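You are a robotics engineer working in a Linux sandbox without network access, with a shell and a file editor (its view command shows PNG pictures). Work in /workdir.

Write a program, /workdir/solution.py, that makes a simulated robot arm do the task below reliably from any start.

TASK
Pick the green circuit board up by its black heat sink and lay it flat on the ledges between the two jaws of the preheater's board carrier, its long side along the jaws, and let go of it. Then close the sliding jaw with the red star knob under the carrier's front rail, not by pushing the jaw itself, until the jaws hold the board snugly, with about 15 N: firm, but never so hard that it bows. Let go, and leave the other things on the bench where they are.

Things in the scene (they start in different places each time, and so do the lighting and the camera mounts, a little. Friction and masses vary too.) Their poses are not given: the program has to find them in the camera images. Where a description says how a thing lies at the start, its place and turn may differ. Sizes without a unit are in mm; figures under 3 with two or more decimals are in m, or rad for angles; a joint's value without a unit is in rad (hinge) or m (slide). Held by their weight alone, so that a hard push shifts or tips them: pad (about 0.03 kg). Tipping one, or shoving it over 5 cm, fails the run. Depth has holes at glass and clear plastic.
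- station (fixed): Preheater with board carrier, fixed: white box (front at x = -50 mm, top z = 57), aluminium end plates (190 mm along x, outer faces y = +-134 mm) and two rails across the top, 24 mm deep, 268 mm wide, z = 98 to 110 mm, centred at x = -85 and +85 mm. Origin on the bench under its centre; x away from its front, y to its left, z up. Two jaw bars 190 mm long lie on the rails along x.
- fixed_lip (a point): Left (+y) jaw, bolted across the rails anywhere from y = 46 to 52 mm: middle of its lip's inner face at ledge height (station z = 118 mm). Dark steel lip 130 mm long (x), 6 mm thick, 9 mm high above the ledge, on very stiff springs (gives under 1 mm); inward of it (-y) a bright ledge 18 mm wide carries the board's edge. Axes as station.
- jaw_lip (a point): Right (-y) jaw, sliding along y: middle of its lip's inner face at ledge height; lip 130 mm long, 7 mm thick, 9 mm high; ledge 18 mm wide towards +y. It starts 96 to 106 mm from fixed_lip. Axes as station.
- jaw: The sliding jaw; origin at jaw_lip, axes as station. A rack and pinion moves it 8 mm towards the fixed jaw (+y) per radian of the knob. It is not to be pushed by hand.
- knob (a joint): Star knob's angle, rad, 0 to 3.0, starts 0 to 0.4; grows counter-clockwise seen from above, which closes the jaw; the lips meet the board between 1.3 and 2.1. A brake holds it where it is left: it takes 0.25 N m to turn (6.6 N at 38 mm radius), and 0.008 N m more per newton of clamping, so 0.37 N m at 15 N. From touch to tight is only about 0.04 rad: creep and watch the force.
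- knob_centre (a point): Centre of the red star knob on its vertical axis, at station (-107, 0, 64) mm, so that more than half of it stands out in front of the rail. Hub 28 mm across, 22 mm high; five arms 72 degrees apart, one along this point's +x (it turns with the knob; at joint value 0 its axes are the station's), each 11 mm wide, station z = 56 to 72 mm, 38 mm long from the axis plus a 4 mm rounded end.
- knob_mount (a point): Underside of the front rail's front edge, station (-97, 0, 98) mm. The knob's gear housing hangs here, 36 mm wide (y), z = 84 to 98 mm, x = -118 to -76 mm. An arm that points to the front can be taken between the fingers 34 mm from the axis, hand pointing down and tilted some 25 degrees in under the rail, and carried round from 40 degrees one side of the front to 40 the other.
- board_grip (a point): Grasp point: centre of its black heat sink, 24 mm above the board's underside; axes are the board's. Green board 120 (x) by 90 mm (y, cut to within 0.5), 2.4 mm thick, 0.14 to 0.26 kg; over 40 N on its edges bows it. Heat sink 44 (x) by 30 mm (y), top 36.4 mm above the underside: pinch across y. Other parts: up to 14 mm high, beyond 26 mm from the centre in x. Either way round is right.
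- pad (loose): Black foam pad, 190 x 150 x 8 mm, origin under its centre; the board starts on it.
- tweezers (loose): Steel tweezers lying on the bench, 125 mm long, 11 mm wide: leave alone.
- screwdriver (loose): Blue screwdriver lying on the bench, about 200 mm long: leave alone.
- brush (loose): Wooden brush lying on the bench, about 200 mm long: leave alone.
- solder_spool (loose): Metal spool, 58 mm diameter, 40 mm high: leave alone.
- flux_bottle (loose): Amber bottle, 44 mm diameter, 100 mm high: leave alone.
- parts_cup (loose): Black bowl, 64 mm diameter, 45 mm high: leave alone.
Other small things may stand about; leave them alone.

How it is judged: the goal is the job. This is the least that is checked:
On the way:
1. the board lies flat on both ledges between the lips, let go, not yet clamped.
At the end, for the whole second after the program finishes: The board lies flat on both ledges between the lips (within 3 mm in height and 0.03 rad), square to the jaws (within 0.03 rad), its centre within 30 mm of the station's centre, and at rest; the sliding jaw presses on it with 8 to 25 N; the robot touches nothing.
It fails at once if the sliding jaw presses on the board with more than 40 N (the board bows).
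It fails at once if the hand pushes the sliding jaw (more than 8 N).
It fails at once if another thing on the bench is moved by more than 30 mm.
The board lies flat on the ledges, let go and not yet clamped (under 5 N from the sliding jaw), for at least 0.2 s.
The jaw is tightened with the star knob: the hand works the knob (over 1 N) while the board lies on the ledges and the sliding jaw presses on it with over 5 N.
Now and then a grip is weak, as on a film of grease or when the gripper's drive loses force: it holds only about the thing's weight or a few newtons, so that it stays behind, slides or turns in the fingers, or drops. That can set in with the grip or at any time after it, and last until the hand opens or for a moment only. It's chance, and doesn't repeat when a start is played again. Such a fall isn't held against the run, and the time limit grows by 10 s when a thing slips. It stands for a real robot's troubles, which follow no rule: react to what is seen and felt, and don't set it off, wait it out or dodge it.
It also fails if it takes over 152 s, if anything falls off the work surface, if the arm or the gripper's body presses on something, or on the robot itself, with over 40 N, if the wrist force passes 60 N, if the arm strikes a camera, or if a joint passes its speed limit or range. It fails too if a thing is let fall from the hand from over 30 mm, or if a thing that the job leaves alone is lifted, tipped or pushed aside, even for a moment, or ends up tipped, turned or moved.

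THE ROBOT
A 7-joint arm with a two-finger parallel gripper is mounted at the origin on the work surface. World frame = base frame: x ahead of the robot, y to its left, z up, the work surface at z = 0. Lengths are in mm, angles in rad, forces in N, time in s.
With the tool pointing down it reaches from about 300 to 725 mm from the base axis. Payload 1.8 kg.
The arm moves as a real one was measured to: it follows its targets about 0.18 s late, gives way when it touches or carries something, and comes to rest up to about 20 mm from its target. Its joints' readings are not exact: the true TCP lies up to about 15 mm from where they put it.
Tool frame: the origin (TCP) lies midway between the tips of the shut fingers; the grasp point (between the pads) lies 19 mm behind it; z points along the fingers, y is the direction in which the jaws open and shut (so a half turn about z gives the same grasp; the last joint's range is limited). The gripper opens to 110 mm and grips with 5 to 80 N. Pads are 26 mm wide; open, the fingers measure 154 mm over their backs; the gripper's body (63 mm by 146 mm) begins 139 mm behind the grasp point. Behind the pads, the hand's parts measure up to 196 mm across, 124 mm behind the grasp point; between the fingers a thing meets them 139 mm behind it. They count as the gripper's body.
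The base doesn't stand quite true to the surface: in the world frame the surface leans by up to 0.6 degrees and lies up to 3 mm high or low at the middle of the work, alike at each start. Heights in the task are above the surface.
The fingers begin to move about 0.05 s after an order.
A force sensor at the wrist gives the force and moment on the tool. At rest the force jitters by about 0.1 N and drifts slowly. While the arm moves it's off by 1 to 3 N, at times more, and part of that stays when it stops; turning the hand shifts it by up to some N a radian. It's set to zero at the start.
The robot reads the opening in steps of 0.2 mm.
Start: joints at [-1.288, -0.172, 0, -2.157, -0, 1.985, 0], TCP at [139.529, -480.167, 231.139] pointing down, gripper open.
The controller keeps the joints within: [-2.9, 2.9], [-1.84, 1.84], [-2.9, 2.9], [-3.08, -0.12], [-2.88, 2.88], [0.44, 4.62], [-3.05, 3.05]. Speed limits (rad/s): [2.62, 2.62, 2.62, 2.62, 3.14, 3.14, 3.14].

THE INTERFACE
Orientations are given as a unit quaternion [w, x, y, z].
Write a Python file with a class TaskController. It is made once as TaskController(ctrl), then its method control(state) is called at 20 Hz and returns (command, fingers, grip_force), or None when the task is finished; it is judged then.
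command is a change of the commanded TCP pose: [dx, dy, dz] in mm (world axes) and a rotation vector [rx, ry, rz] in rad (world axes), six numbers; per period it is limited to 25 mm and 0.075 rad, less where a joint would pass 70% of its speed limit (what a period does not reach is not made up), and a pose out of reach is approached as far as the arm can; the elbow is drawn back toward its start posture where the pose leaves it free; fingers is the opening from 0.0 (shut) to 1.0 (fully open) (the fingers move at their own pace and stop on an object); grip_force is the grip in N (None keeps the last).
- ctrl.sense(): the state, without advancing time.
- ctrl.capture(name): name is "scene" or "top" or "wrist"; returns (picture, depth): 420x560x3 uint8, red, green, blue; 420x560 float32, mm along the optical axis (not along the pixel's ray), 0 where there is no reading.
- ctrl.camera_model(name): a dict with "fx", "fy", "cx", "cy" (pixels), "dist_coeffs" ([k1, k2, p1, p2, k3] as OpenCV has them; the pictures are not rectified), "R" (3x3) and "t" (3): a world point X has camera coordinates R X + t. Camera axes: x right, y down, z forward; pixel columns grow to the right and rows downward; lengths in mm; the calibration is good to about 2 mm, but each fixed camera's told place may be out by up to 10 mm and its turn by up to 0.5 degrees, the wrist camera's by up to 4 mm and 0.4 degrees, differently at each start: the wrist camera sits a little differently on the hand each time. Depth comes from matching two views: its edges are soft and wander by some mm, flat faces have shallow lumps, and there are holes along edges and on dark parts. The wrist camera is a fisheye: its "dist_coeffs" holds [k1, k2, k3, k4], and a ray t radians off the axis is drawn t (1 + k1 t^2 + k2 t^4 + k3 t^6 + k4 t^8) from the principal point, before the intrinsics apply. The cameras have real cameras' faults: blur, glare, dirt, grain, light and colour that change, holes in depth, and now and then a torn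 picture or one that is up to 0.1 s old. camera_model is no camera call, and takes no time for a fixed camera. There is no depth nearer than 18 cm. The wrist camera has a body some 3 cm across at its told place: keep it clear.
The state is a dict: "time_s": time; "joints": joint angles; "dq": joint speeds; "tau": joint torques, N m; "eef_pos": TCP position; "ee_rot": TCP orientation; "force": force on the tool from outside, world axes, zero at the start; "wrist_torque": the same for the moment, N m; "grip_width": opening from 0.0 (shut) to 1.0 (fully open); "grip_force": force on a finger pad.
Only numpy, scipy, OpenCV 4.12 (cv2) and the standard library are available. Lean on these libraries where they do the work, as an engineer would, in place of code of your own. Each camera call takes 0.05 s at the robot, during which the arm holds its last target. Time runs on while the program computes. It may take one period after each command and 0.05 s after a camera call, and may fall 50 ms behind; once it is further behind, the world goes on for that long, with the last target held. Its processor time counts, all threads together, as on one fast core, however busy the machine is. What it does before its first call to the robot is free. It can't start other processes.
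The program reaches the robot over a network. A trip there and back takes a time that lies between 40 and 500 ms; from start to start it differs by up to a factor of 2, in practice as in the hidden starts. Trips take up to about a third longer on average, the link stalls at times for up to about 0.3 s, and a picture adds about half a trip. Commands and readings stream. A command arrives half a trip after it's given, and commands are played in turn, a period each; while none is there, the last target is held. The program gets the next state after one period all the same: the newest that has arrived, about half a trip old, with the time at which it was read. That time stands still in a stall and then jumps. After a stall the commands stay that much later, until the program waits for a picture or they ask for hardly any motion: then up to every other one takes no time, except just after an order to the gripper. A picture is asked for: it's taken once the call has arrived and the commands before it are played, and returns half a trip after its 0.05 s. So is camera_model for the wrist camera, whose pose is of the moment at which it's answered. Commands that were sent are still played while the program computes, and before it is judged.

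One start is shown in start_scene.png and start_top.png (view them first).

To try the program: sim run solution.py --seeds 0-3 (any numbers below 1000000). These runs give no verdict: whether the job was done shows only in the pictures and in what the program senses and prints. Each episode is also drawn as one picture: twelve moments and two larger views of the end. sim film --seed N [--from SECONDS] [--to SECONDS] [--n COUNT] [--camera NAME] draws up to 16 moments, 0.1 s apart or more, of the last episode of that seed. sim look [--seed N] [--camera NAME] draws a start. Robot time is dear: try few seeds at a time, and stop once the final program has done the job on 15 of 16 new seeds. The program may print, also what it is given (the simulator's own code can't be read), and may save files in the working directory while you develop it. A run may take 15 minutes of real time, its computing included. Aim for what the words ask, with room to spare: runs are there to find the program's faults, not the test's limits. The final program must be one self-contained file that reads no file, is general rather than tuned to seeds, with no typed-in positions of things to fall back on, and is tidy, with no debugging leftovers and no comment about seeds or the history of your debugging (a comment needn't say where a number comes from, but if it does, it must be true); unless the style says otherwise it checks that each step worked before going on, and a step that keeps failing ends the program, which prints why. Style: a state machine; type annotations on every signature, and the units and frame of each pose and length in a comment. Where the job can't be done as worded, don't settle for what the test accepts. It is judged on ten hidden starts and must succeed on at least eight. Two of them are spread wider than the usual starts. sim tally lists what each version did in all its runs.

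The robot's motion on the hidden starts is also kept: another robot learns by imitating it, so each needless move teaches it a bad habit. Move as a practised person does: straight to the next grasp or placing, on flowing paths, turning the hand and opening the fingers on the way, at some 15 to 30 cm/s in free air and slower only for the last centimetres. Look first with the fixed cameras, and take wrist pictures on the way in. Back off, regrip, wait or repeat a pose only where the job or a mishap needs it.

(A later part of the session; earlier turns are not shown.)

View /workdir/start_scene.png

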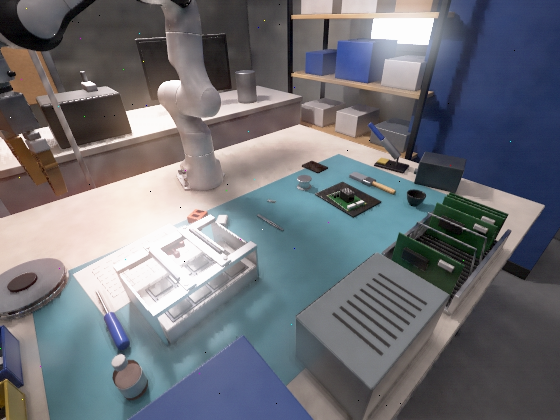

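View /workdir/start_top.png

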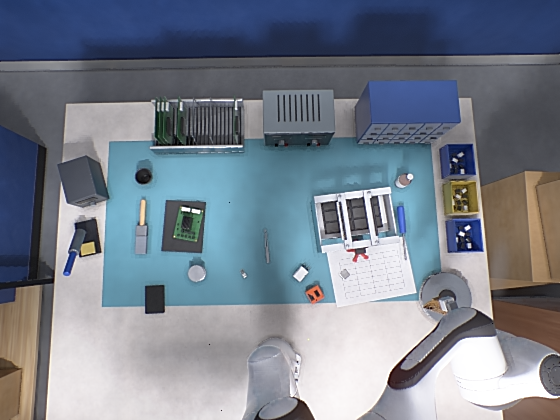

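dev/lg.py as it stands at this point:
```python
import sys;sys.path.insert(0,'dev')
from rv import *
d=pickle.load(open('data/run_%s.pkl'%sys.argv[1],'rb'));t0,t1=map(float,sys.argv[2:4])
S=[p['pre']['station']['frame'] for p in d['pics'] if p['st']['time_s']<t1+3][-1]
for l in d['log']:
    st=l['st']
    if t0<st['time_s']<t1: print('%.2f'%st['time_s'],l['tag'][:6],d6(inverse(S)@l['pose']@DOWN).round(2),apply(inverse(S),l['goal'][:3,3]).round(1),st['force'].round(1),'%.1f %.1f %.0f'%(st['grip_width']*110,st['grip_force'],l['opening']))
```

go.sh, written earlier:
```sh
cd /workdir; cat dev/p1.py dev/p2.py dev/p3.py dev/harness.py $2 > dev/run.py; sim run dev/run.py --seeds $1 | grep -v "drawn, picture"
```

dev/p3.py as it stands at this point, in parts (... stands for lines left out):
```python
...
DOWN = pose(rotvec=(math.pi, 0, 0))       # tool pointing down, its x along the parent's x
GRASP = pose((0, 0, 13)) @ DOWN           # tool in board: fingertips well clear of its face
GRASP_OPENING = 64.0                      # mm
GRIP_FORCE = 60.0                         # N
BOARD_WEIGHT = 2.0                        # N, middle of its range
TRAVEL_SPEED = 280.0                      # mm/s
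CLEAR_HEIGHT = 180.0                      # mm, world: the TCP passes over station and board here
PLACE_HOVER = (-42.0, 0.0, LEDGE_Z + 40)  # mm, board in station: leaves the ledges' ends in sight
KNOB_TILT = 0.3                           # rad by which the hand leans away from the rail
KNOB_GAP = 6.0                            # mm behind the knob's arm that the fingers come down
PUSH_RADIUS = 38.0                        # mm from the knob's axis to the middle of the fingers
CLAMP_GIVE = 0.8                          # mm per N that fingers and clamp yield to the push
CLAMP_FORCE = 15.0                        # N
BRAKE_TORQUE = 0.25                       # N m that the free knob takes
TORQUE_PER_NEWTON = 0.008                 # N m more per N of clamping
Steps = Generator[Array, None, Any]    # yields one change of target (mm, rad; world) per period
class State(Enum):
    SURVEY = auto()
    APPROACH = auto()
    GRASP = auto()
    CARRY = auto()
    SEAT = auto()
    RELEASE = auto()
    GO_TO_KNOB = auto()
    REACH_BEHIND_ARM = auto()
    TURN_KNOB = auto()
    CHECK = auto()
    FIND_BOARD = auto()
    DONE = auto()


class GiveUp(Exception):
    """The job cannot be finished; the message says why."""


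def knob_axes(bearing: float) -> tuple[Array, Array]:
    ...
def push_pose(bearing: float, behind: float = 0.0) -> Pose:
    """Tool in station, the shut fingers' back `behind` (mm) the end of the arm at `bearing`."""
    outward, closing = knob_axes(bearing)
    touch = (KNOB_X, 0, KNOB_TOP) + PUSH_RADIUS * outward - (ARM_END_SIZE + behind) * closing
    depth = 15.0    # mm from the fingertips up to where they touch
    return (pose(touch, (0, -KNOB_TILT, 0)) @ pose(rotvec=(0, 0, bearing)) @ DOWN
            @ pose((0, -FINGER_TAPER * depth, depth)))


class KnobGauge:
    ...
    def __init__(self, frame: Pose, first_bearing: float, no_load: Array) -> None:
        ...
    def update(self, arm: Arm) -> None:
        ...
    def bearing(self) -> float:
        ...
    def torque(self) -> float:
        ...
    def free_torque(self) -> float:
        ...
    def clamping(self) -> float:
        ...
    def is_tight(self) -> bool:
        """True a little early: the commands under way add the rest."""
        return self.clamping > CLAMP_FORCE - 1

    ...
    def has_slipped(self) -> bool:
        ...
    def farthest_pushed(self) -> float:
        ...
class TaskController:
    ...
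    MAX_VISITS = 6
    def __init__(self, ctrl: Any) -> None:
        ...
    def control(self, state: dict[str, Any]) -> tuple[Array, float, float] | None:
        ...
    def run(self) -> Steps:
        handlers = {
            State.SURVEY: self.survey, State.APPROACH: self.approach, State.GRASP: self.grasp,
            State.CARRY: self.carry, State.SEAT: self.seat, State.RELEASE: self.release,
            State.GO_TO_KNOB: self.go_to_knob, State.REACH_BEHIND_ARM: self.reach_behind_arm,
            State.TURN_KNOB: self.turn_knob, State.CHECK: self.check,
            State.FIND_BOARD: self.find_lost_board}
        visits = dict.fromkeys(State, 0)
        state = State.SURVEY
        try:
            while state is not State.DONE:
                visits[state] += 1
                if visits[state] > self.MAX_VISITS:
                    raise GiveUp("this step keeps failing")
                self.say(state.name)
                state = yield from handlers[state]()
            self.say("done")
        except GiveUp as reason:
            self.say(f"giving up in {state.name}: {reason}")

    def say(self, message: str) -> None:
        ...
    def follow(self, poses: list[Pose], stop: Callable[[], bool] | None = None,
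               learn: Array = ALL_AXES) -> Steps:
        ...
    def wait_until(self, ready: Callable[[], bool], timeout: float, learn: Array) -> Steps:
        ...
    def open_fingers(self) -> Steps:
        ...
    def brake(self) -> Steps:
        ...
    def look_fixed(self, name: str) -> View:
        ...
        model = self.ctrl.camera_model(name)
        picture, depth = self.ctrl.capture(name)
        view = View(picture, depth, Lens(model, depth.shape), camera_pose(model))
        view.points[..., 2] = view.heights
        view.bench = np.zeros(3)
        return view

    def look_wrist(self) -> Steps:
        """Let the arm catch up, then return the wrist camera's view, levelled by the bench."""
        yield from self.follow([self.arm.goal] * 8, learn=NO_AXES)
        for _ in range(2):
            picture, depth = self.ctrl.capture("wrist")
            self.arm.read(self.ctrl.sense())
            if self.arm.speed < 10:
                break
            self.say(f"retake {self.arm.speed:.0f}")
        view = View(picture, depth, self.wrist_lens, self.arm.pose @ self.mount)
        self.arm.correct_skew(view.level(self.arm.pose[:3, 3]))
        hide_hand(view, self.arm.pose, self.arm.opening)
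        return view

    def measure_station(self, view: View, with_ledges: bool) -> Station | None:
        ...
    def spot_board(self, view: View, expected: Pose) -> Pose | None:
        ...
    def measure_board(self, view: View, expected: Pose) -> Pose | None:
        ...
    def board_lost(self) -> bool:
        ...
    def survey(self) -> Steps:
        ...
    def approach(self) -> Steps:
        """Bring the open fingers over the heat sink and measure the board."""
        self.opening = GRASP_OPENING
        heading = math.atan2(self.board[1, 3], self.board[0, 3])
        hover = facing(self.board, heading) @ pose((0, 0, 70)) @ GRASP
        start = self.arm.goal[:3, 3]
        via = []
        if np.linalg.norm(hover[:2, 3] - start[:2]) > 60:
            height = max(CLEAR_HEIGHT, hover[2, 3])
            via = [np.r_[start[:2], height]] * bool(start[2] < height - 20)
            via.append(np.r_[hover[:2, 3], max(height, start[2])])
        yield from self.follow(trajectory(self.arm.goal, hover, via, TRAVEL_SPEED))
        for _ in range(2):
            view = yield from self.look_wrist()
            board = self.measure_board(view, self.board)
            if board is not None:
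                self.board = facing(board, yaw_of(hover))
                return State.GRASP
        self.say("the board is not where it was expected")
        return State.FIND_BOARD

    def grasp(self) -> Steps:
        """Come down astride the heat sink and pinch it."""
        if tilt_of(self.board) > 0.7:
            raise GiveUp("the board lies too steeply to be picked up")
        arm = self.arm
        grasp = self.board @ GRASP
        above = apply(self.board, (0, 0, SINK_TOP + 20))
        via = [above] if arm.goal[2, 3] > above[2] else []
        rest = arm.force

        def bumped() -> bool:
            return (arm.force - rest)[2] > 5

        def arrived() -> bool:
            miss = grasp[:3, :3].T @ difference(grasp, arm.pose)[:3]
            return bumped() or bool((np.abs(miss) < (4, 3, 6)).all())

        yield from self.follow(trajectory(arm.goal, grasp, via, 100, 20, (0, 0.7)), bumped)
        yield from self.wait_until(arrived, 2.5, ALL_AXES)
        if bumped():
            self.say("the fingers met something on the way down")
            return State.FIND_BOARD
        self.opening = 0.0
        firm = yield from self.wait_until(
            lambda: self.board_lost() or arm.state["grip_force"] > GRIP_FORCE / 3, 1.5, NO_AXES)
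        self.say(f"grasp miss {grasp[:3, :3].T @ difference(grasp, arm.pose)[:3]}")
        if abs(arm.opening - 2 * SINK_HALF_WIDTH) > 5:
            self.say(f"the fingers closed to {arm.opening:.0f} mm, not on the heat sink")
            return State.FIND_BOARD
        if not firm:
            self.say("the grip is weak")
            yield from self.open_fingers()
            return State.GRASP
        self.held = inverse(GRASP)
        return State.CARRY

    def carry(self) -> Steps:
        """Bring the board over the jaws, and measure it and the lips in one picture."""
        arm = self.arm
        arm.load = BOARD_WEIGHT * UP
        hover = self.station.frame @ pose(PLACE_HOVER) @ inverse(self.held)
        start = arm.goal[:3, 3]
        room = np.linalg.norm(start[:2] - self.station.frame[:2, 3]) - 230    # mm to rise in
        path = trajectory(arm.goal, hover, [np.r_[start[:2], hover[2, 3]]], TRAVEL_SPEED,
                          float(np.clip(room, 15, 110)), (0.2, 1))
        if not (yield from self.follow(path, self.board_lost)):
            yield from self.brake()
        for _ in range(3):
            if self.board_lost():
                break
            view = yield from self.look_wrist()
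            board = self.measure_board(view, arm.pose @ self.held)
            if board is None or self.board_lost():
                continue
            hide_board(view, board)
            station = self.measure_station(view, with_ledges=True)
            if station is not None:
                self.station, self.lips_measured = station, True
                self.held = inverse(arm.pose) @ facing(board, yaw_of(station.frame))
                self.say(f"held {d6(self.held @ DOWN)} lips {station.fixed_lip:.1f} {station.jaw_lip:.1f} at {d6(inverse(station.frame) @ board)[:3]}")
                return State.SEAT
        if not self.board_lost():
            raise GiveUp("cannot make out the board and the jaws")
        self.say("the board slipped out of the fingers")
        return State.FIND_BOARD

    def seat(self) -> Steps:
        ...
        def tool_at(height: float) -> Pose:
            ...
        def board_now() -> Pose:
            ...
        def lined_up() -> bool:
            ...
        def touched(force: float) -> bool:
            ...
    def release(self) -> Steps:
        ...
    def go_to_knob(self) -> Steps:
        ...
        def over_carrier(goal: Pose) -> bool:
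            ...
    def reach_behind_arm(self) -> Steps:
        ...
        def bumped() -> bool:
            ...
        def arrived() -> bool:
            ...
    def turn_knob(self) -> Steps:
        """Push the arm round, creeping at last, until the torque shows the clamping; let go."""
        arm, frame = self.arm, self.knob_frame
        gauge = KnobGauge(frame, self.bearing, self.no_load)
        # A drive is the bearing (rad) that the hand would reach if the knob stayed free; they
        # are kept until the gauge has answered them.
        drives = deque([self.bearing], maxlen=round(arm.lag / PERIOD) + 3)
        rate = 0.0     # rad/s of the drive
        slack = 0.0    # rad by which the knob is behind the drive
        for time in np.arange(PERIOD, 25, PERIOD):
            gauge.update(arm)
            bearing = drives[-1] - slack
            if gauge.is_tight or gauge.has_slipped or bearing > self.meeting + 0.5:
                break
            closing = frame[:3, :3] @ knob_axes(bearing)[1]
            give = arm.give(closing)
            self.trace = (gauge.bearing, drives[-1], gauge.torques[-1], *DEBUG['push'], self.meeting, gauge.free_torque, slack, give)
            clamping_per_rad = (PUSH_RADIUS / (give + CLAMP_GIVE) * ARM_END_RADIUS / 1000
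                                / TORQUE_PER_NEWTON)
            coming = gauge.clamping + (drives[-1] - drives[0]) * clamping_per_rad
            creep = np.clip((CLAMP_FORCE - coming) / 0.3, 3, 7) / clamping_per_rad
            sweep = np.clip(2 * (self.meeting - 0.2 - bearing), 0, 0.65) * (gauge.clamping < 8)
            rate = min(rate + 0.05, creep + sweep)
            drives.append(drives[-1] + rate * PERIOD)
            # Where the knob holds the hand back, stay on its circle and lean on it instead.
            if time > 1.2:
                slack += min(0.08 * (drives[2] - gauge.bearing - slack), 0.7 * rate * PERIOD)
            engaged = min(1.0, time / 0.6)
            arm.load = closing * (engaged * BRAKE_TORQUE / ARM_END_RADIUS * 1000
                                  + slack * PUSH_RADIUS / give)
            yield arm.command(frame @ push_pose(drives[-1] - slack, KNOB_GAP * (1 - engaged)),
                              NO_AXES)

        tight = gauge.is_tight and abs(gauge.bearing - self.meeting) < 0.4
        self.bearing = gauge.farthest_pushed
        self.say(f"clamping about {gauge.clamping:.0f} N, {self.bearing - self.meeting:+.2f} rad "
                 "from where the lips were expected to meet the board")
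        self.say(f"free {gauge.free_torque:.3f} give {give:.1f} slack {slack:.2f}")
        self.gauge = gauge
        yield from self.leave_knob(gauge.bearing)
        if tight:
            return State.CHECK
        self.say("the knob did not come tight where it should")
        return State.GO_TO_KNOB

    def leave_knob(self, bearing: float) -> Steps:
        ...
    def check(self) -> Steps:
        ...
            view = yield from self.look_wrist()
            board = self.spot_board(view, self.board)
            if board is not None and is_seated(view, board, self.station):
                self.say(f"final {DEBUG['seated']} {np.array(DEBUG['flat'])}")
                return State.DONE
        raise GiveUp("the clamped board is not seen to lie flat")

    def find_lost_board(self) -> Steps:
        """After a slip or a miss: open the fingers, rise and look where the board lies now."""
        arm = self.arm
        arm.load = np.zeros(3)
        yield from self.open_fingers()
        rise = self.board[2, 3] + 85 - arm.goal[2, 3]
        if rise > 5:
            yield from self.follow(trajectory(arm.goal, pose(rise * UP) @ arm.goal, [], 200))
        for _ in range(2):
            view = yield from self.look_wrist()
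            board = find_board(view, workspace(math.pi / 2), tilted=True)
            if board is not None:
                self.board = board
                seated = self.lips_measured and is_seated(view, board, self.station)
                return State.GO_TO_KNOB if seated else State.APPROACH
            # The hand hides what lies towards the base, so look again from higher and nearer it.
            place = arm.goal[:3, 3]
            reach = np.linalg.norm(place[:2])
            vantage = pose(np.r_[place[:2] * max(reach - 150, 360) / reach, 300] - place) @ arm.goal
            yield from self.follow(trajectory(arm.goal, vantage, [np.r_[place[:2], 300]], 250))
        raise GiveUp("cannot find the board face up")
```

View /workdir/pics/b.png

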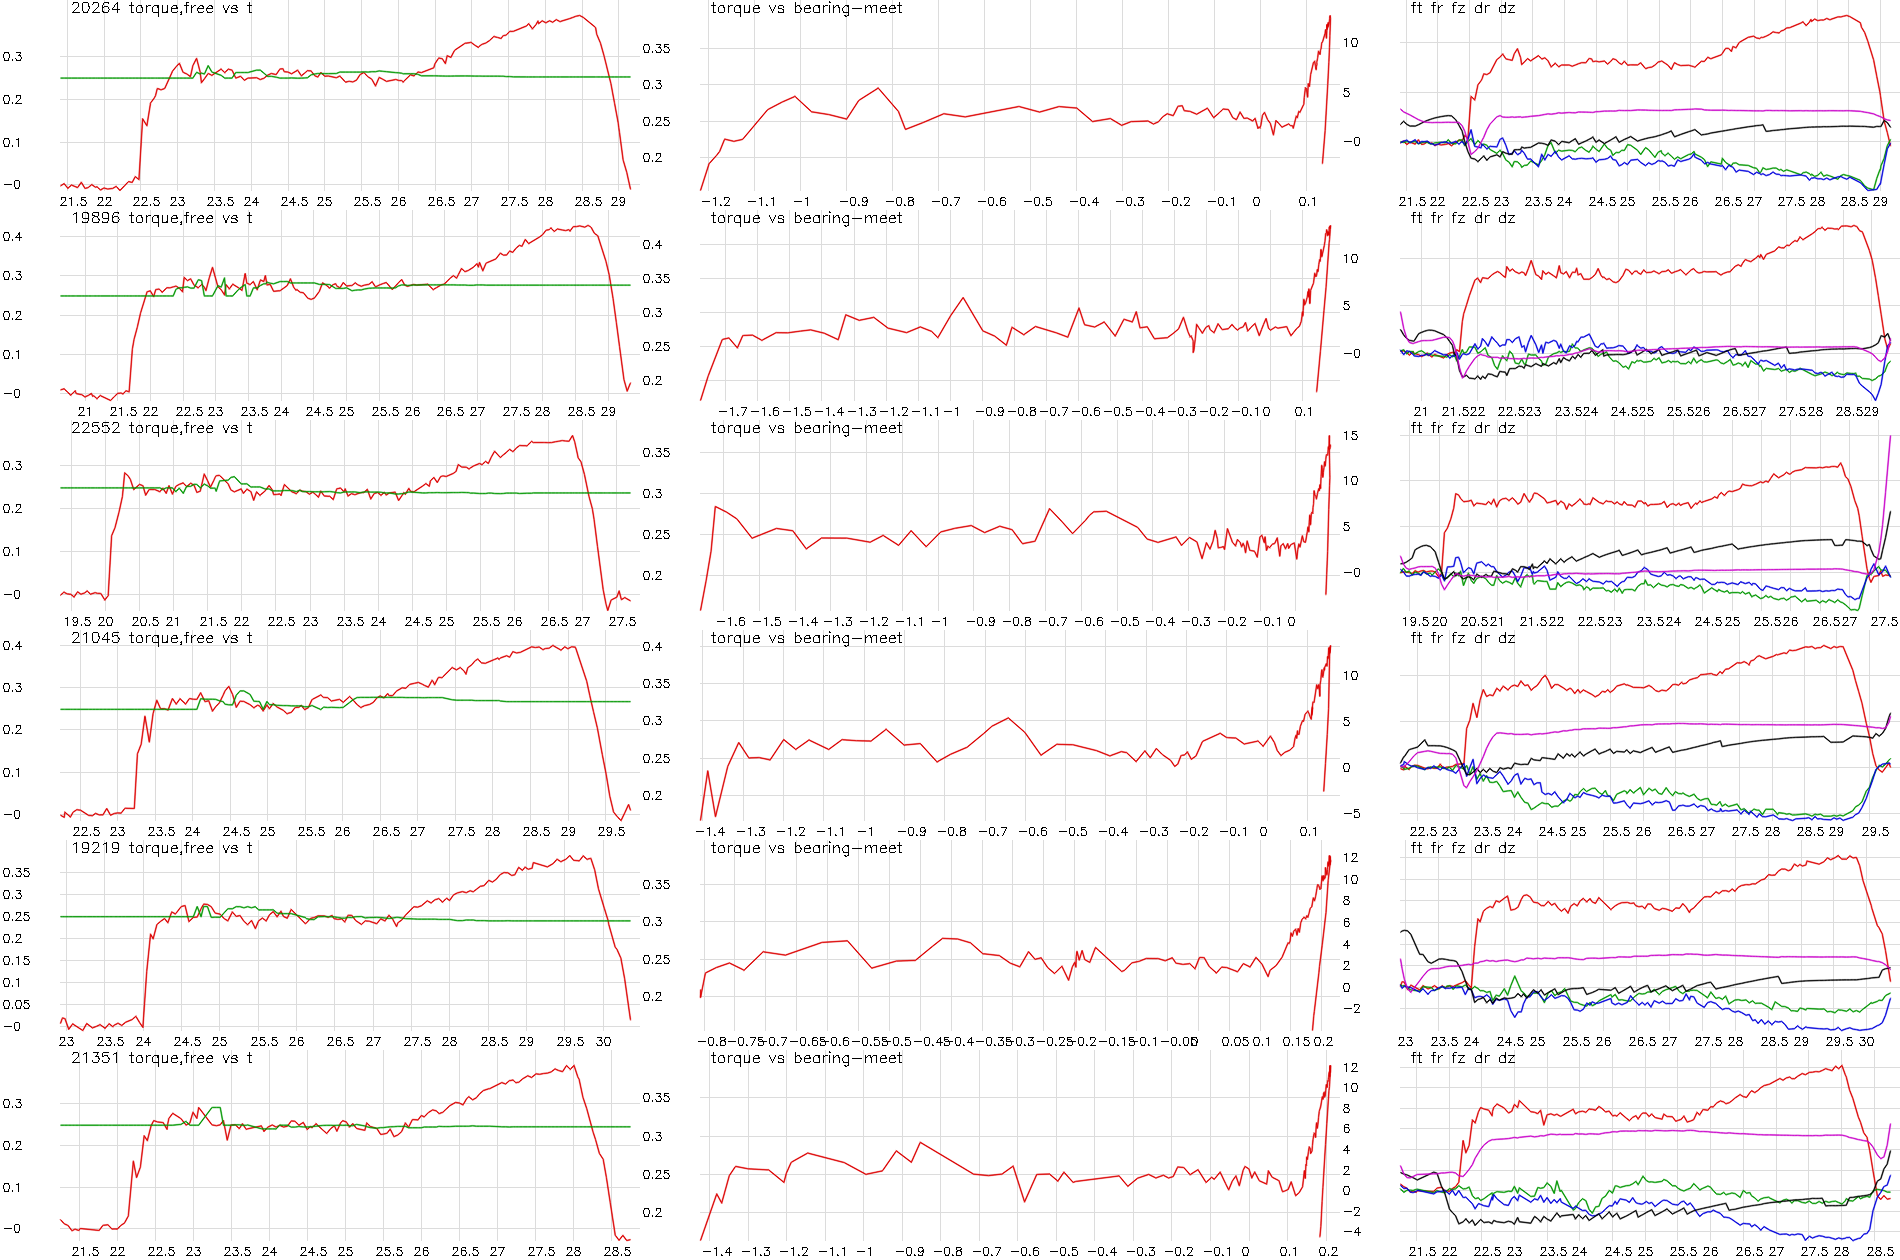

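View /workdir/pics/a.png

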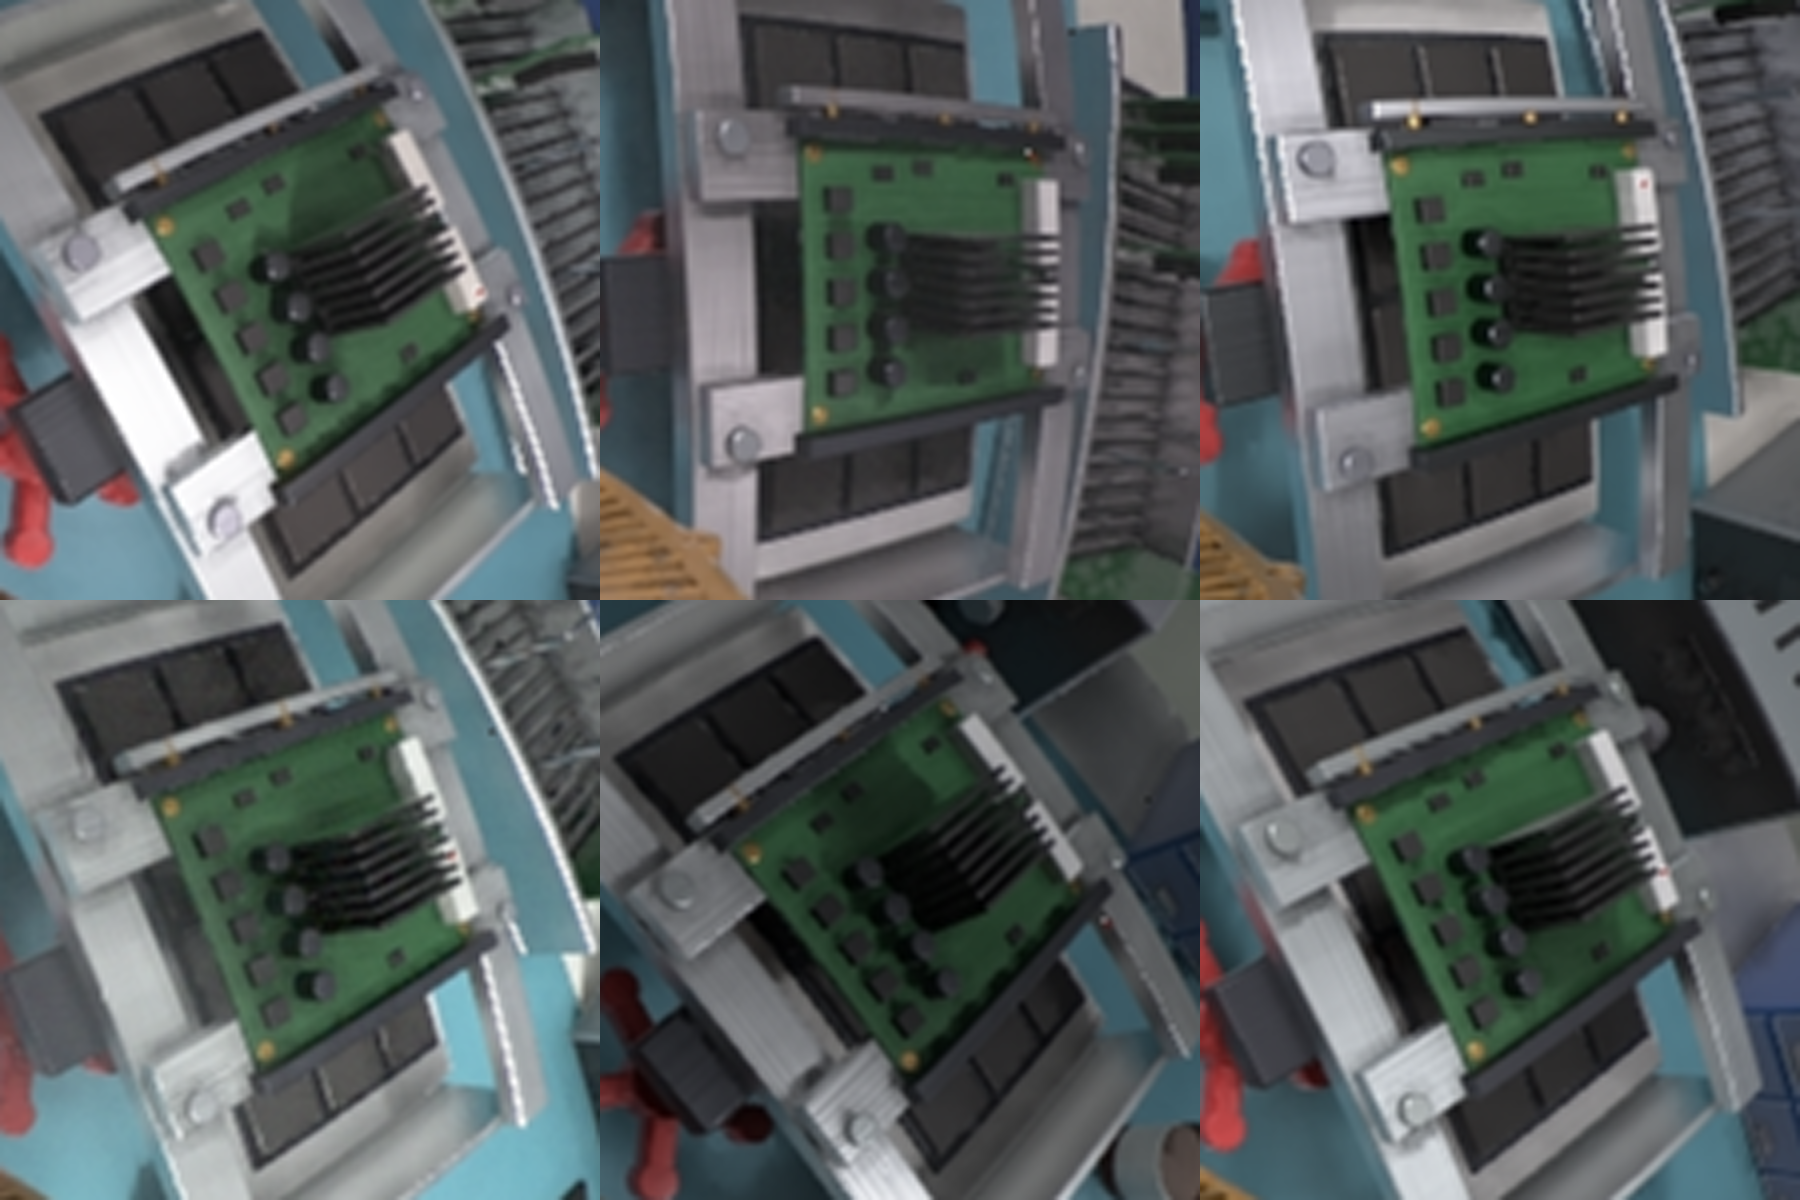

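```bash
cd /workdir; python3 - <<'E'
def sub(s,a,b):
    assert a in s,a
    return s.replace(a,b)
s=open('dev/p3.py').read()
s=sub(s,"return self.clamping > CLAMP_FORCE - 1","return self.clamping > CLAMP_FORCE - 2.5")
s=sub(s,"self.meeting - 0.2 - bearing","self.meeting - 0.13 - bearing")
s=sub(s,"bearing > self.meeting + 0.5:","bearing > self.meeting + 0.6:")
s=sub(s,"gauge.is_tight and abs(gauge.bearing - self.meeting) < 0.4","gauge.is_tight and gauge.bearing > self.meeting - 0.25")
s=sub(s,"depth = 15.0","depth = 16.0")
s=sub(s,'''    def look_wrist(self) -> Steps:
        """Let the arm catch up, then return the wrist camera's view, levelled by the bench."""
        yield from self.follow([self.arm.goal] * 8''','''    def look_wrist(self, still: float = 10) -> Steps:
        """The wrist camera's view, levelled by the bench, once the arm is below `still` (mm/s)."""
        yield from self.follow([self.arm.goal] * 9''')
s=sub(s,"self.arm.speed < 10","self.arm.speed < still")
s=sub(s,'''            view = yield from self.look_wrist()
            board = self.measure_board(view, self.board)''','''            view = yield from self.look_wrist(still=20)
            board = self.measure_board(view, self.board)''')
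open('dev/p3.py','w').write(s)
E
cat > dev/f_drop.py <<'E'
_H=TaskController
class TaskController(_H):
    n=0
    def control(s,st):
        r=super().control(st)
        if s.tag==WHEN: s.n+=1
        if r is not None and AT<=s.n<AT+7 and s.tag==WHEN: r=(r[0],34/110,r[2])
        return r
E
(echo "WHEN,AT='CARRY',2"; cat dev/f_drop.py) > dev/fa.py; (echo "WHEN,AT='CARRY',24"; cat dev/f_drop.py) > dev/fb.py;  (echo "WHEN,AT='CARRY',44"; cat dev/f_drop.py) > dev/fc.py
sh dev/go.sh 14 dev/fa.py;sh dev/go.sh 15 dev/fb.py; sh dev/go.sh 16 dev/fc.py
```

```text
seed 14: ran (43.74 s, 0.7 s of it while the program computed)
  peaks (forces smoothed over 0.04 s; joint_speed as a share of its limit): {'wrist_N': 12.41, 'joint_speed': 0.41}
  printed:
       0.0 s  SURVEY
       0.8 s  APPROACH
       5.2 s  GRASP
       7.5 s  grasp miss [ 0.126 -0.504 -2.553]
       7.5 s  CARRY
       8.7 s  the board slipped out of the fingers
       8.7 s  FIND_BOARD
      10.3 s  APPROACH
      12.6 s  GRASP
      14.9 s  grasp miss [ 0.09  -1.629 -0.984]
      14.9 s  CARRY
      16.1 s  the board slipped out of the fingers
      16.1 s  FIND_BOARD
      18.0 s  APPROACH
      20.2 s  GRASP
      22.6 s  grasp miss [-0.184 -1.279 -0.868]
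      22.6 s  CARRY
      25.9 s  held [-0.469  0.597 14.673  0.004  0.008 -0.002] lips 51.1 -52.6 at [-45.853  11.658 158.123]
      25.9 s  SEAT
      29.3 s  touch [ 0.163 -0.119 -0.384  0.001  0.    -0.001] play 6.8 cmd -9.7
      29.3 s  RELEASE
      29.8 s  GO_TO_KNOB
      32.4 s  seated [-8.876 -0.685  0.643 -0.002  0.002  0.   ] [116.809   0.003]
      32.4 s  bearing -0.37 meet 1.34 tips [0.72  0.747 0.   ]
      32.4 s  REACH_BEHIND_ARM
      34.3 s  TURN_KNOB
      39.7 s  clamping about 13 N, +0.09 rad from where the lips were expected to meet the board
      39.7 s  free 0.266 give 2.3 slack 0.10
      41.1 s  CHECK
      42.2 s  final [-5.033  4.814  1.216  0.     0.006  0.   ] [116.474   0.003]
      42.2 s  done
    id 21142 lag 0.51 peak clamp 16.5 skew [0.006 0.005 0.   ] min grip force in carry 0.0
1 run
seed 15: ran (40.48 s, 0.62 s of it while the program computed)
  peaks (forces smoothed over 0.04 s; joint_speed as a share of its limit): {'wrist_N': 12.11, 'joint_speed': 0.41}
  printed:
       0.0 s  SURVEY
       0.9 s  APPROACH
       4.5 s  GRASP
       6.8 s  grasp miss [ 0.068 -0.063 -1.918]
       6.8 s  CARRY
       9.4 s  the board slipped out of the fingers
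       9.4 s  FIND_BOARD
      11.5 s  APPROACH
      14.6 s  GRASP
      17.1 s  grasp miss [ 0.107 -1.15  -0.405]
      17.1 s  CARRY
      21.3 s  held [ 0.361 -3.749 11.837 -0.001 -0.    -0.006] lips 51.3 -53.9 at [-42.942   5.522 161.687]
      21.3 s  SEAT
      24.8 s  touch [ 0.909  0.104  0.247  0.    -0.001  0.   ] play 7.6 cmd -10.9
      24.8 s  RELEASE
      25.4 s  GO_TO_KNOB
      28.1 s  seated [-8.463  2.223  0.765 -0.001  0.003  0.001] [117.227   0.002]
      28.1 s  bearing -0.54 meet 1.35 tips [ 1.721 -3.75   0.   ]
      28.1 s  REACH_BEHIND_ARM
      29.8 s  TURN_KNOB
      36.2 s  clamping about 13 N, +0.18 rad from where the lips were expected to meet the board
      36.2 s  free 0.268 give 2.6 slack 0.12
      37.6 s  CHECK
      38.9 s  final [-8.464  2.222 -0.39   0.001  0.004  0.001] [116.844   0.004]
      38.9 s  done
    id 20967 lag 0.60 peak clamp 13.1 skew [0.015 0.001 0.   ] min grip force in carry 0.0
1 run
seed 16: ran (42.56 s, 0.92 s of it while the program computed)
  peaks (forces smoothed over 0.04 s; joint_speed as a share of its limit): {'wrist_N': 13.0, 'joint_speed': 0.48}
  printed:
       0.0 s  SURVEY
       1.2 s  APPROACH
       6.4 s  GRASP
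       9.1 s  grasp miss [ 0.931 -0.962 -2.581]
       9.1 s  CARRY
      13.3 s  the board slipped out of the fingers
      13.3 s  FIND_BOARD
      15.4 s  APPROACH
      17.9 s  GRASP
      20.5 s  grasp miss [ 0.19  -0.183 -0.151]
      20.5 s  CARRY
      23.1 s  held [ 0.65  -0.635 13.541  0.     0.02   0.004] lips 47.4 -54.3 at [-46.475 -20.309 155.799]
      23.1 s  SEAT
      27.1 s  touch [ 0.646 -0.126 -1.247  0.001 -0.002 -0.001] play 5.8 cmd -12.7
      27.1 s  RELEASE
      27.7 s  GO_TO_KNOB
      30.6 s  seated [-6.093  1.747  0.92  -0.004  0.005  0.004] [117.016   0.003]
      30.6 s  bearing -0.57 meet 0.89 tips [-0.394 -0.35   0.   ]
      30.6 s  REACH_BEHIND_ARM
      32.6 s  TURN_KNOB
      38.2 s  clamping about 13 N, +0.11 rad from where the lips were expected to meet the board
      38.2 s  free 0.259 give 3.0 slack 0.02
      39.6 s  CHECK
      40.9 s  final [-6.093  1.747  1.039 -0.006  0.006  0.004] [117.251   0.005]
      40.9 s  done
    id 19795 lag 0.73 peak clamp 16.9 skew [0.008 0.006 0.   ] min grip force in carry 0.0
1 run
```

```bash
cd /workdir; python3 dev/lg.py 21142 14.6 16.4; sim film --seed 15 --from 7.5 --to 19.5 --n 12;  sim film --seed 16 --from 11 --to 23 --n 12
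```

```text
14.63 GRASP [ 48.61 303.03  18.8   -0.     0.    -0.24] [ 49.1 305.   19.8] [-0.2 -0.1 -0.4] 64.0 0.0 0
14.68 GRASP [ 48.61 303.03  18.81  -0.     0.    -0.24] [ 49.1 305.   19.8] [0.2 0.2 0.2] 64.0 0.0 0
14.73 GRASP [ 48.61 303.05  18.81  -0.     0.    -0.24] [ 49.1 305.   19.8] [-0.1  0.1  0.1] 61.0 0.0 0
14.78 GRASP [ 48.61 303.11  18.81  -0.     0.    -0.24] [ 49.1 305.   19.8] [-0.  -0.  -0.3] 47.0 0.0 0
14.86 CARRY [ 48.64 303.41  18.82  -0.     0.    -0.24] [ 49.1 305.   20. ] [ 0.   0.4 -0.9] 27.6 60.0 0
14.91 CARRY [ 48.61 303.5   18.78  -0.     0.    -0.24] [ 49.1 305.   20.9] [ 0.2 -0.3 -0.1] 27.6 60.0 0
14.94 CARRY [ 48.61 303.49  18.77  -0.     0.    -0.24] [ 49.1 305.   22.8] [ 0.2 -0.2 -0.3] 27.6 60.0 0
14.99 CARRY [ 48.61 303.52  18.78  -0.     0.    -0.24] [ 49.1 305.   26.1] [ 0.4 -0.1 -0.7] 27.6 60.0 0
15.03 CARRY [ 48.61 303.51  18.78  -0.     0.    -0.24] [ 49.1 305.   30.9] [ 0.2 -0.2 -0.9] 26.9 60.6 0
15.08 CARRY [ 48.61 303.52  18.78  -0.     0.    -0.24] [ 49.1 305.   37.5] [ 0.2 -0.2 -0.3] 29.1 10.8 0
15.13 CARRY [ 48.6  303.54  18.78  -0.     0.    -0.24] [ 49.1 305.   45.7] [ 0.1  0.  -0.3] 29.4 6.8 0
15.18 CARRY [ 48.61 303.55  18.78  -0.     0.    -0.24] [ 49.1 305.   55.6] [ 0.2 -0.1 -0.4] 29.4 6.3 0
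15.26 CARRY [ 48.62 303.55  18.79  -0.     0.    -0.24] [ 49.1 305.   66.9] [ 0.1 -0.2 -0. ] 29.4 6.3 0
15.30 CARRY [ 48.61 303.54  18.78  -0.     0.    -0.24] [ 49.1 305.   79.3] [ 0.3 -0.2 -0.2] 29.4 6.3 0
15.35 CARRY [ 48.6  303.57  18.77  -0.     0.    -0.23] [ 49.1 305.   92.3] [ 0.  -0.5 -0.2] 29.4 6.3 0
15.39 CARRY [ 48.62 303.59  18.8   -0.     0.    -0.23] [ 48.9 304.3 105.7] [ 0.2 -0.3 -0.5] 29.4 6.3 0
15.44 CARRY [ 48.7  303.62  18.94  -0.     0.    -0.23] [ 48.3 302.3 118.9] [-0.1 -0.1 -0.8] 29.4 6.3 0
15.51 CARRY [ 49.16 303.74  19.83  -0.    -0.    -0.23] [ 47.2 298.4 131.7] [ 0.1 -0.4 -0.8] 29.4 6.3 0
15.56 CARRY [ 49.36 303.8   21.49  -0.     0.    -0.23] [ 45.3 292.3 143.4] [ 0.2 -0.7 -1.3] 29.4 6.3 0
15.58 CARRY [ 49.37 303.81  22.79  -0.     0.    -0.23] [ 42.8 283.9 153.4] [ 0.1 -0.3 -1.6] 29.4 6.3 0
15.62 CARRY [ 49.4  303.87  25.83  -0.     0.    -0.23] [ 39.7 273.4 161.1] [ 0.1  0.1 -2. ] 29.4 6.3 0
15.68 CARRY [ 49.61 303.93  31.04  -0.     0.    -0.23] [ 36.2 261.6 166.3] [ 0.  -0.2 -2. ] 29.1 6.3 0
15.73 CARRY [ 50.09 303.97  39.33  -0.     0.01  -0.23] [ 32.4 249.1 169.4] [-0.8  0.3 -2. ] 27.9 6.1 0
15.81 CARRY [ 51.05 304.32  53.51  -0.     0.01  -0.23] [ 29.3 238.8 172. ] [-0.7  1.7 -1.6] 8.7 0.0 0
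15.86 CARRY [ 51.85 304.82  65.1   -0.     0.01  -0.23] [ 26.8 230.4 174. ] [ 0.9  0.2 -1.4] 3.0 0.0 0
15.91 CARRY [ 52.56 305.4   78.07  -0.     0.01  -0.23] [ 25.  224.2 175.5] [ 0.2  0.4 -1.1] 1.0 0.0 0
15.96 CARRY [ 53.05 305.72  92.02   0.     0.01  -0.23] [ 23.7 220.1 176.6] [-0.1  0.5 -0.3] 0.5 0.0 0
16.00 CARRY [ 53.21 305.38 104.08   0.     0.01  -0.23] [ 23.1 218.  177.1] [-0.8  1.1 -0.5] 0.5 0.0 0
16.05 CARRY [ 52.92 303.83 118.62   0.     0.    -0.22] [ 23.1 218.  177.1] [-1.1  0.5  0.9] 0.5 0.0 0
16.07 FIND_B [ 52.66 302.97 123.39   0.     0.    -0.22] [ 23.1 218.  177.1] [-0.4  1.1  1. ] 0.5 0.0 64
16.07 FIND_B [ 52.66 302.97 123.39   0.     0.    -0.22] [ 23.1 218.  177.1] [-0.4  1.1  1. ] 0.5 0.0 64
16.07 FIND_B [ 52.66 302.97 123.39   0.     0.    -0.22] [ 23.1 218.  177.1] [-0.4  1.1  1. ] 0.5 0.0 64
16.07 FIND_B [ 52.66 302.97 123.39   0.     0.    -0.22] [ 23.1 218.  177.1] [-0.4  1.1  1. ] 0.5 0.0 64
16.28 FIND_B [ 42.65 271.4  172.65   0.    -0.    -0.19] [ 23.1 218.  177.1] [-0.7  2.4  0.9] 0.5 0.0 64
16.33 FIND_B [ 39.76 259.08 179.37   0.    -0.01  -0.19] [ 23.1 218.  177.1] [-0.2  0.5  1.5] 0.5 0.0 64
16.39 FIND_B [ 36.48 244.37 184.71   0.    -0.01  -0.18] [ 23.1 218.  177.1] [-0.3  0.3  1.4] 0.5 0.0 64
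picture: /workdir/pics/part_0_15.png
picture: /workdir/pics/part_1_16.png
```

View /workdir/pics/part_0_15.png

View /workdir/pics/part_1_16.png

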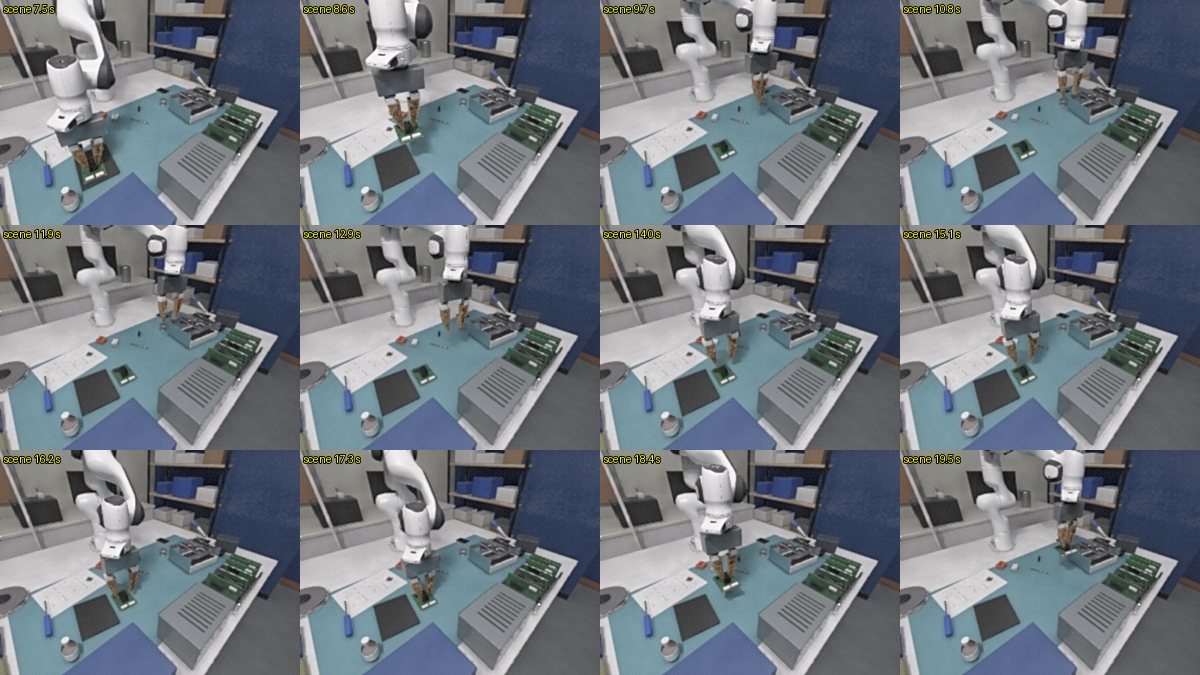

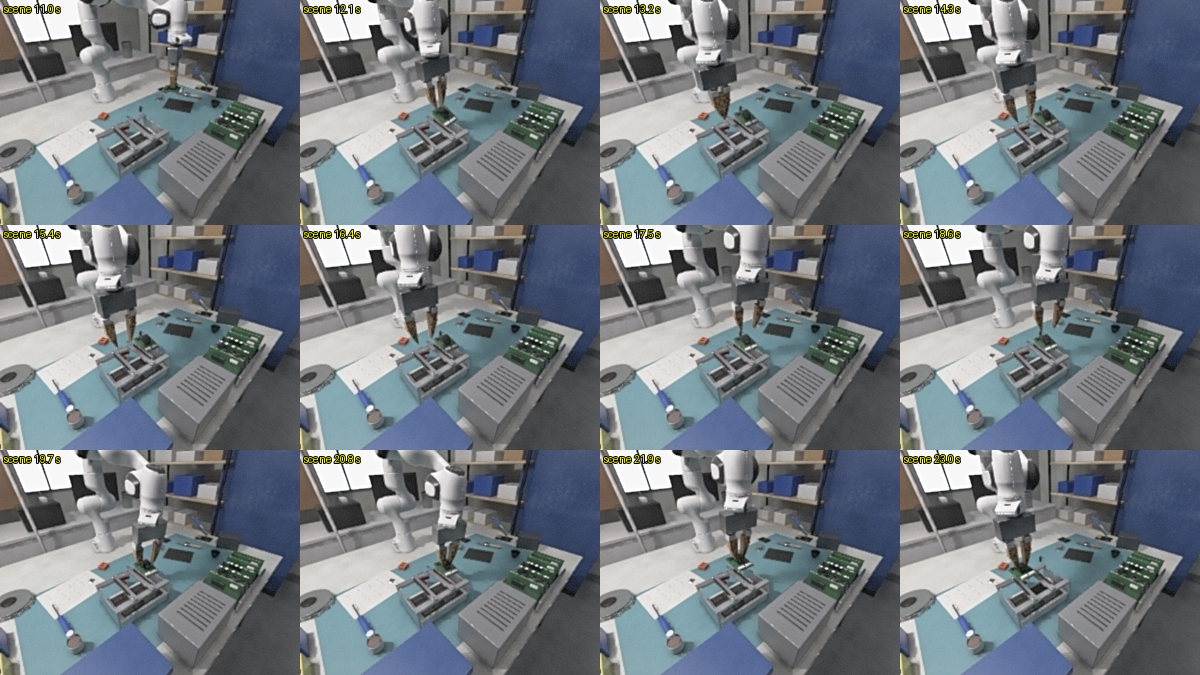

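```bash
cd /workdir; python3 - <<'E'
def sub(s,a,b):
    assert a in s,a
    return s.replace(a,b)
s=open('dev/p3.py').read()
s=sub(s,"CLAMP_FORCE - 2.5","CLAMP_FORCE - 2")
s=sub(s,"    FIND_BOARD = auto()\n","    SET_BACK = auto()\n    FIND_BOARD = auto()\n")
s=sub(s,"            State.FIND_BOARD: self.find_lost_board}","            State.SET_BACK: self.set_back, State.FIND_BOARD: self.find_lost_board}")
s=sub(s,'''        if not (yield from self.follow(path, self.board_lost)):
            yield from self.brake()
''','''
        def failing_early() -> bool:
            return self.grip_weak() and np.linalg.norm(arm.goal[:2, 3] - start[:2]) < 30

        if not (yield from self.follow(path, lambda: self.board_lost() or failing_early())):
            yield from self.brake()
            if not self.board_lost():
                self.say("the grip has gone weak")
                return State.SET_BACK
''')
s=sub(s,'''    # States
''','''    def grip_weak(self) -> bool:
        return self.arm.state["grip_force"] < GRIP_FORCE / 5

    # States
''')
s=sub(s,'''lambda: self.board_lost() or arm.state["grip_force"] > GRIP_FORCE / 3, 1.5, NO_AXES)''','''lambda: self.board_lost() or not self.grip_weak(), 1.5, NO_AXES)''')
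s=sub(s,'''    def find_lost_board(''','''    def set_back(self) -> Steps:
        """Lower a weakly held board to where it lay, unless it has stayed behind there."""
        arm = self.arm
        if not (yield from self.wait_until(self.board_lost, arm.lag, NO_AXES)):
            rest = arm.force

            def down() -> bool:
                return self.board_lost() or (arm.force - rest)[2] > 2.5

            lowest = self.board @ pose((0, 0, -10)) @ GRASP
            yield from self.follow(trajectory(arm.goal, lowest, [], 60), down)
            yield from self.wait_until(down, 1, NO_AXES)
        return State.FIND_BOARD

    def find_lost_board(''')
open('dev/p3.py','w').write(s)
E
cat > dev/fd.py <<'E'
_H=TaskController
class TaskController(_H):
    k=0;j=0
    def seat(s):
        s.k+=1
        if s.k==1: s.station=replace(s.station,frame=s.station.frame@pose((0,s.station.play+3,0)))
        return (yield from super().seat())
    def turn_knob(s):
        s.j+=1
        if s.j==1: s.knob_frame=s.knob_frame@pose((-22,-6,0))
        return (yield from super().turn_knob())
E
cat > dev/fe.py <<'E'
_H=TaskController
class TaskController(_H):
    k=0;n=0
    def control(s,st):
        r=super().control(st)
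        s.k+=s.tag=='CARRY'
        if r is not None and s.k<30 and s.tag in('CARRY','SET_BACK') or (r is not None and s.tag=='GRASP' and s.k==0 and st['grip_force']>0): r=(r[0],r[1],5)
        s.n+=s.tag=='SEAT'
        if r is not None and 32<=s.n<39 and s.tag=='SEAT': r=(r[0],34/110,r[2])
        return r
E
cat > dev/ff.py <<'E'
_H=TaskController
class TaskController(_H):
    def leave_knob(s,b):
        arm,frame=s.arm,s.knob_frame;load=arm.load;g=s.gauge;s.gauge=None;cl=frame[:3,:3]@knob_axes(b)[1];G=arm.goal
        for sc in np.r_[np.ones(4),np.linspace(1,-.3,12),np.full(100,-.3)]:
            arm.load=load*sc;g.update(arm);s.trace=(g.bearing,0,g.torques[-1],*DEBUG['push'],s.meeting,.25,0,0);yield arm.command(G,NO_AXES)
        for i in range(400):
            arm.load=arm.load+cl*.08;g.update(arm);s.trace=(g.bearing,0,g.torques[-1],*DEBUG['push'],s.meeting,.25,0,0)
            if g.torque>.44: break
            yield arm.command(G,NO_AXES)
        yield from super().leave_knob(b)
E
sh dev/go.sh 17 dev/fd.py;sh dev/go.sh 18 dev/fe.py; sh dev/go.sh 19 dev/ff.py
```

```text
seed 17: ran (41.33 s, 1.23 s of it while the program computed)
  peaks (forces smoothed over 0.04 s; joint_speed as a share of its limit): {'wrist_N': 13.6, 'joint_speed': 0.4}
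  printed:
       0.0 s  SURVEY
       0.9 s  APPROACH
       4.3 s  GRASP
       6.7 s  grasp miss [-0.016 -0.096 -1.805]
       6.7 s  CARRY
      10.6 s  held [-0.725 -0.327 13.805  0.     0.013  0.001] lips 47.8 -52.8 at [-55.536   5.619 157.899]
      10.6 s  SEAT
      13.7 s  touch [ 1.303  0.841  7.24   0.002 -0.002 -0.   ] play 5.3 cmd -1.9
      13.7 s  the board touched down early: it is on a lip, or has moved in the fingers
      14.8 s  CARRY
      17.2 s  held [-0.704 -0.418 13.633  0.001  0.009 -0.   ] lips 48.1 -52.7 at [-41.215   9.045 159.67 ]
      17.2 s  SEAT
      20.4 s  touch [-0.165  0.54  -0.671  0.001  0.001 -0.001] play 5.4 cmd -7.9
      20.4 s  RELEASE
      20.9 s  GO_TO_KNOB
      23.6 s  seated [-5.131  3.069 -0.727 -0.014  0.008 -0.001] [117.878   0.006]
      23.6 s  bearing -0.40 meet 0.95 tips [ 3.798 -0.662  0.   ]
      23.6 s  REACH_BEHIND_ARM
      25.2 s  TURN_KNOB
      26.1 s  clamping about -32 N, -1.35 rad from where the lips were expected to meet the board
      26.1 s  free 0.250 give 3.4 slack 0.00
      27.5 s  the knob did not come tight where it should
      27.5 s  GO_TO_KNOB
      29.9 s  seated [-7.921  3.512 -0.493 -0.01   0.006  0.   ] [117.839   0.004]
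      29.9 s  bearing -0.39 meet 0.95 tips [ 3.835 -0.679  0.   ]
      29.9 s  REACH_BEHIND_ARM
      31.7 s  TURN_KNOB
      37.2 s  clamping about 14 N, +0.09 rad from where the lips were expected to meet the board
      37.2 s  free 0.260 give 2.5 slack 0.11
      38.6 s  CHECK
      39.8 s  final [-8.264  9.503 -0.263 -0.007  0.004  0.   ] [118.023   0.   ]
      39.8 s  done
    id 20264 lag 0.52 peak clamp 14.8 skew [0.008 0.005 0.   ] min grip force in carry 59.87359168308103
1 run
seed 18: ran (53.65 s, 1.43 s of it while the program computed)
  peaks (forces smoothed over 0.04 s; joint_speed as a share of its limit): {'wrist_N': 12.64, 'joint_speed': 0.47}
  printed:
       0.0 s  SURVEY
       1.2 s  APPROACH
       6.6 s  GRASP
       9.0 s  grasp miss [-0.559 -0.551 -1.744]
       9.0 s  CARRY
       9.8 s  the grip has gone weak
       9.8 s  SET_BACK
      12.9 s  FIND_BOARD
      15.9 s  APPROACH
      17.7 s  GRASP
      20.2 s  grasp miss [ 0.28   0.542 -3.561]
      20.2 s  CARRY
      21.0 s  the grip has gone weak
      21.0 s  SET_BACK
      24.3 s  FIND_BOARD
      27.3 s  APPROACH
      29.1 s  GRASP
      31.4 s  grasp miss [ 0.022 -0.208 -4.557]
      31.4 s  CARRY
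      35.8 s  held [0.073 0.236 9.726 0.007 0.01  0.005] lips 47.9 -52.8 at [-43.71    0.9   157.626]
      35.8 s  SEAT
      38.3 s  touch [-0.89   2.168 15.357  0.006  0.008  0.   ] play 5.3 cmd 5.0
      38.3 s  the board touched down early: it is on a lip, or has moved in the fingers
      39.4 s  RELEASE
      40.1 s  GO_TO_KNOB
      42.7 s  seated [-12.83   -1.254   1.059   0.001   0.006  -0.002] [117.256   0.001]
      42.7 s  bearing -0.35 meet 0.99 tips [-0.423  0.656  0.   ]
      42.7 s  REACH_BEHIND_ARM
      44.6 s  TURN_KNOB
      49.5 s  clamping about 13 N, +0.11 rad from where the lips were expected to meet the board
      49.5 s  free 0.240 give 2.8 slack 0.09
      50.9 s  CHECK
      52.1 s  final [-10.377   2.209   1.767  -0.004   0.006  -0.002] [117.547   0.007]
      52.1 s  done
    id 20932 lag 0.60 peak clamp 16.7 skew [0.005 0.006 0.   ] min grip force in carry 0.0
1 run
seed 19: ran (49.58 s, 0.76 s of it while the program computed)
  peaks (forces smoothed over 0.04 s; joint_speed as a share of its limit): {'wrist_N': 14.39, 'joint_speed': 0.5}
  printed:
       0.0 s  SURVEY
       1.5 s  APPROACH
       6.7 s  GRASP
       9.4 s  grasp miss [-0.191 -0.544 -2.332]
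       9.4 s  CARRY
      13.6 s  held [-1.787 -2.21  12.528  0.002  0.006 -0.001] lips 51.5 -53.9 at [-33.169  12.269 157.479]
      13.6 s  SEAT
      17.6 s  touch [ 0.723 -0.859 -0.963 -0.001 -0.    -0.002] play 7.7 cmd -13.9
      17.6 s  RELEASE
      18.5 s  GO_TO_KNOB
      21.6 s  seated [-7.318 -0.885  0.511 -0.003  0.006 -0.003] [117.468   0.003]
      21.6 s  bearing -0.46 meet 1.46 tips [ 1.791 -1.663  0.   ]
      21.6 s  REACH_BEHIND_ARM
      23.5 s  TURN_KNOB
      29.2 s  clamping about 13 N, +0.06 rad from where the lips were expected to meet the board
      29.2 s  free 0.274 give 2.8 slack 0.15
      46.6 s  CHECK
      48.0 s  final [-8.949  7.966 -0.491 -0.002  0.002 -0.003] [117.666   0.003]
      48.0 s  done
    id 19755 lag 0.71 peak clamp 0.0 skew [0.001 0.005 0.   ] min grip force in carry 17.551766484975815
1 run
```

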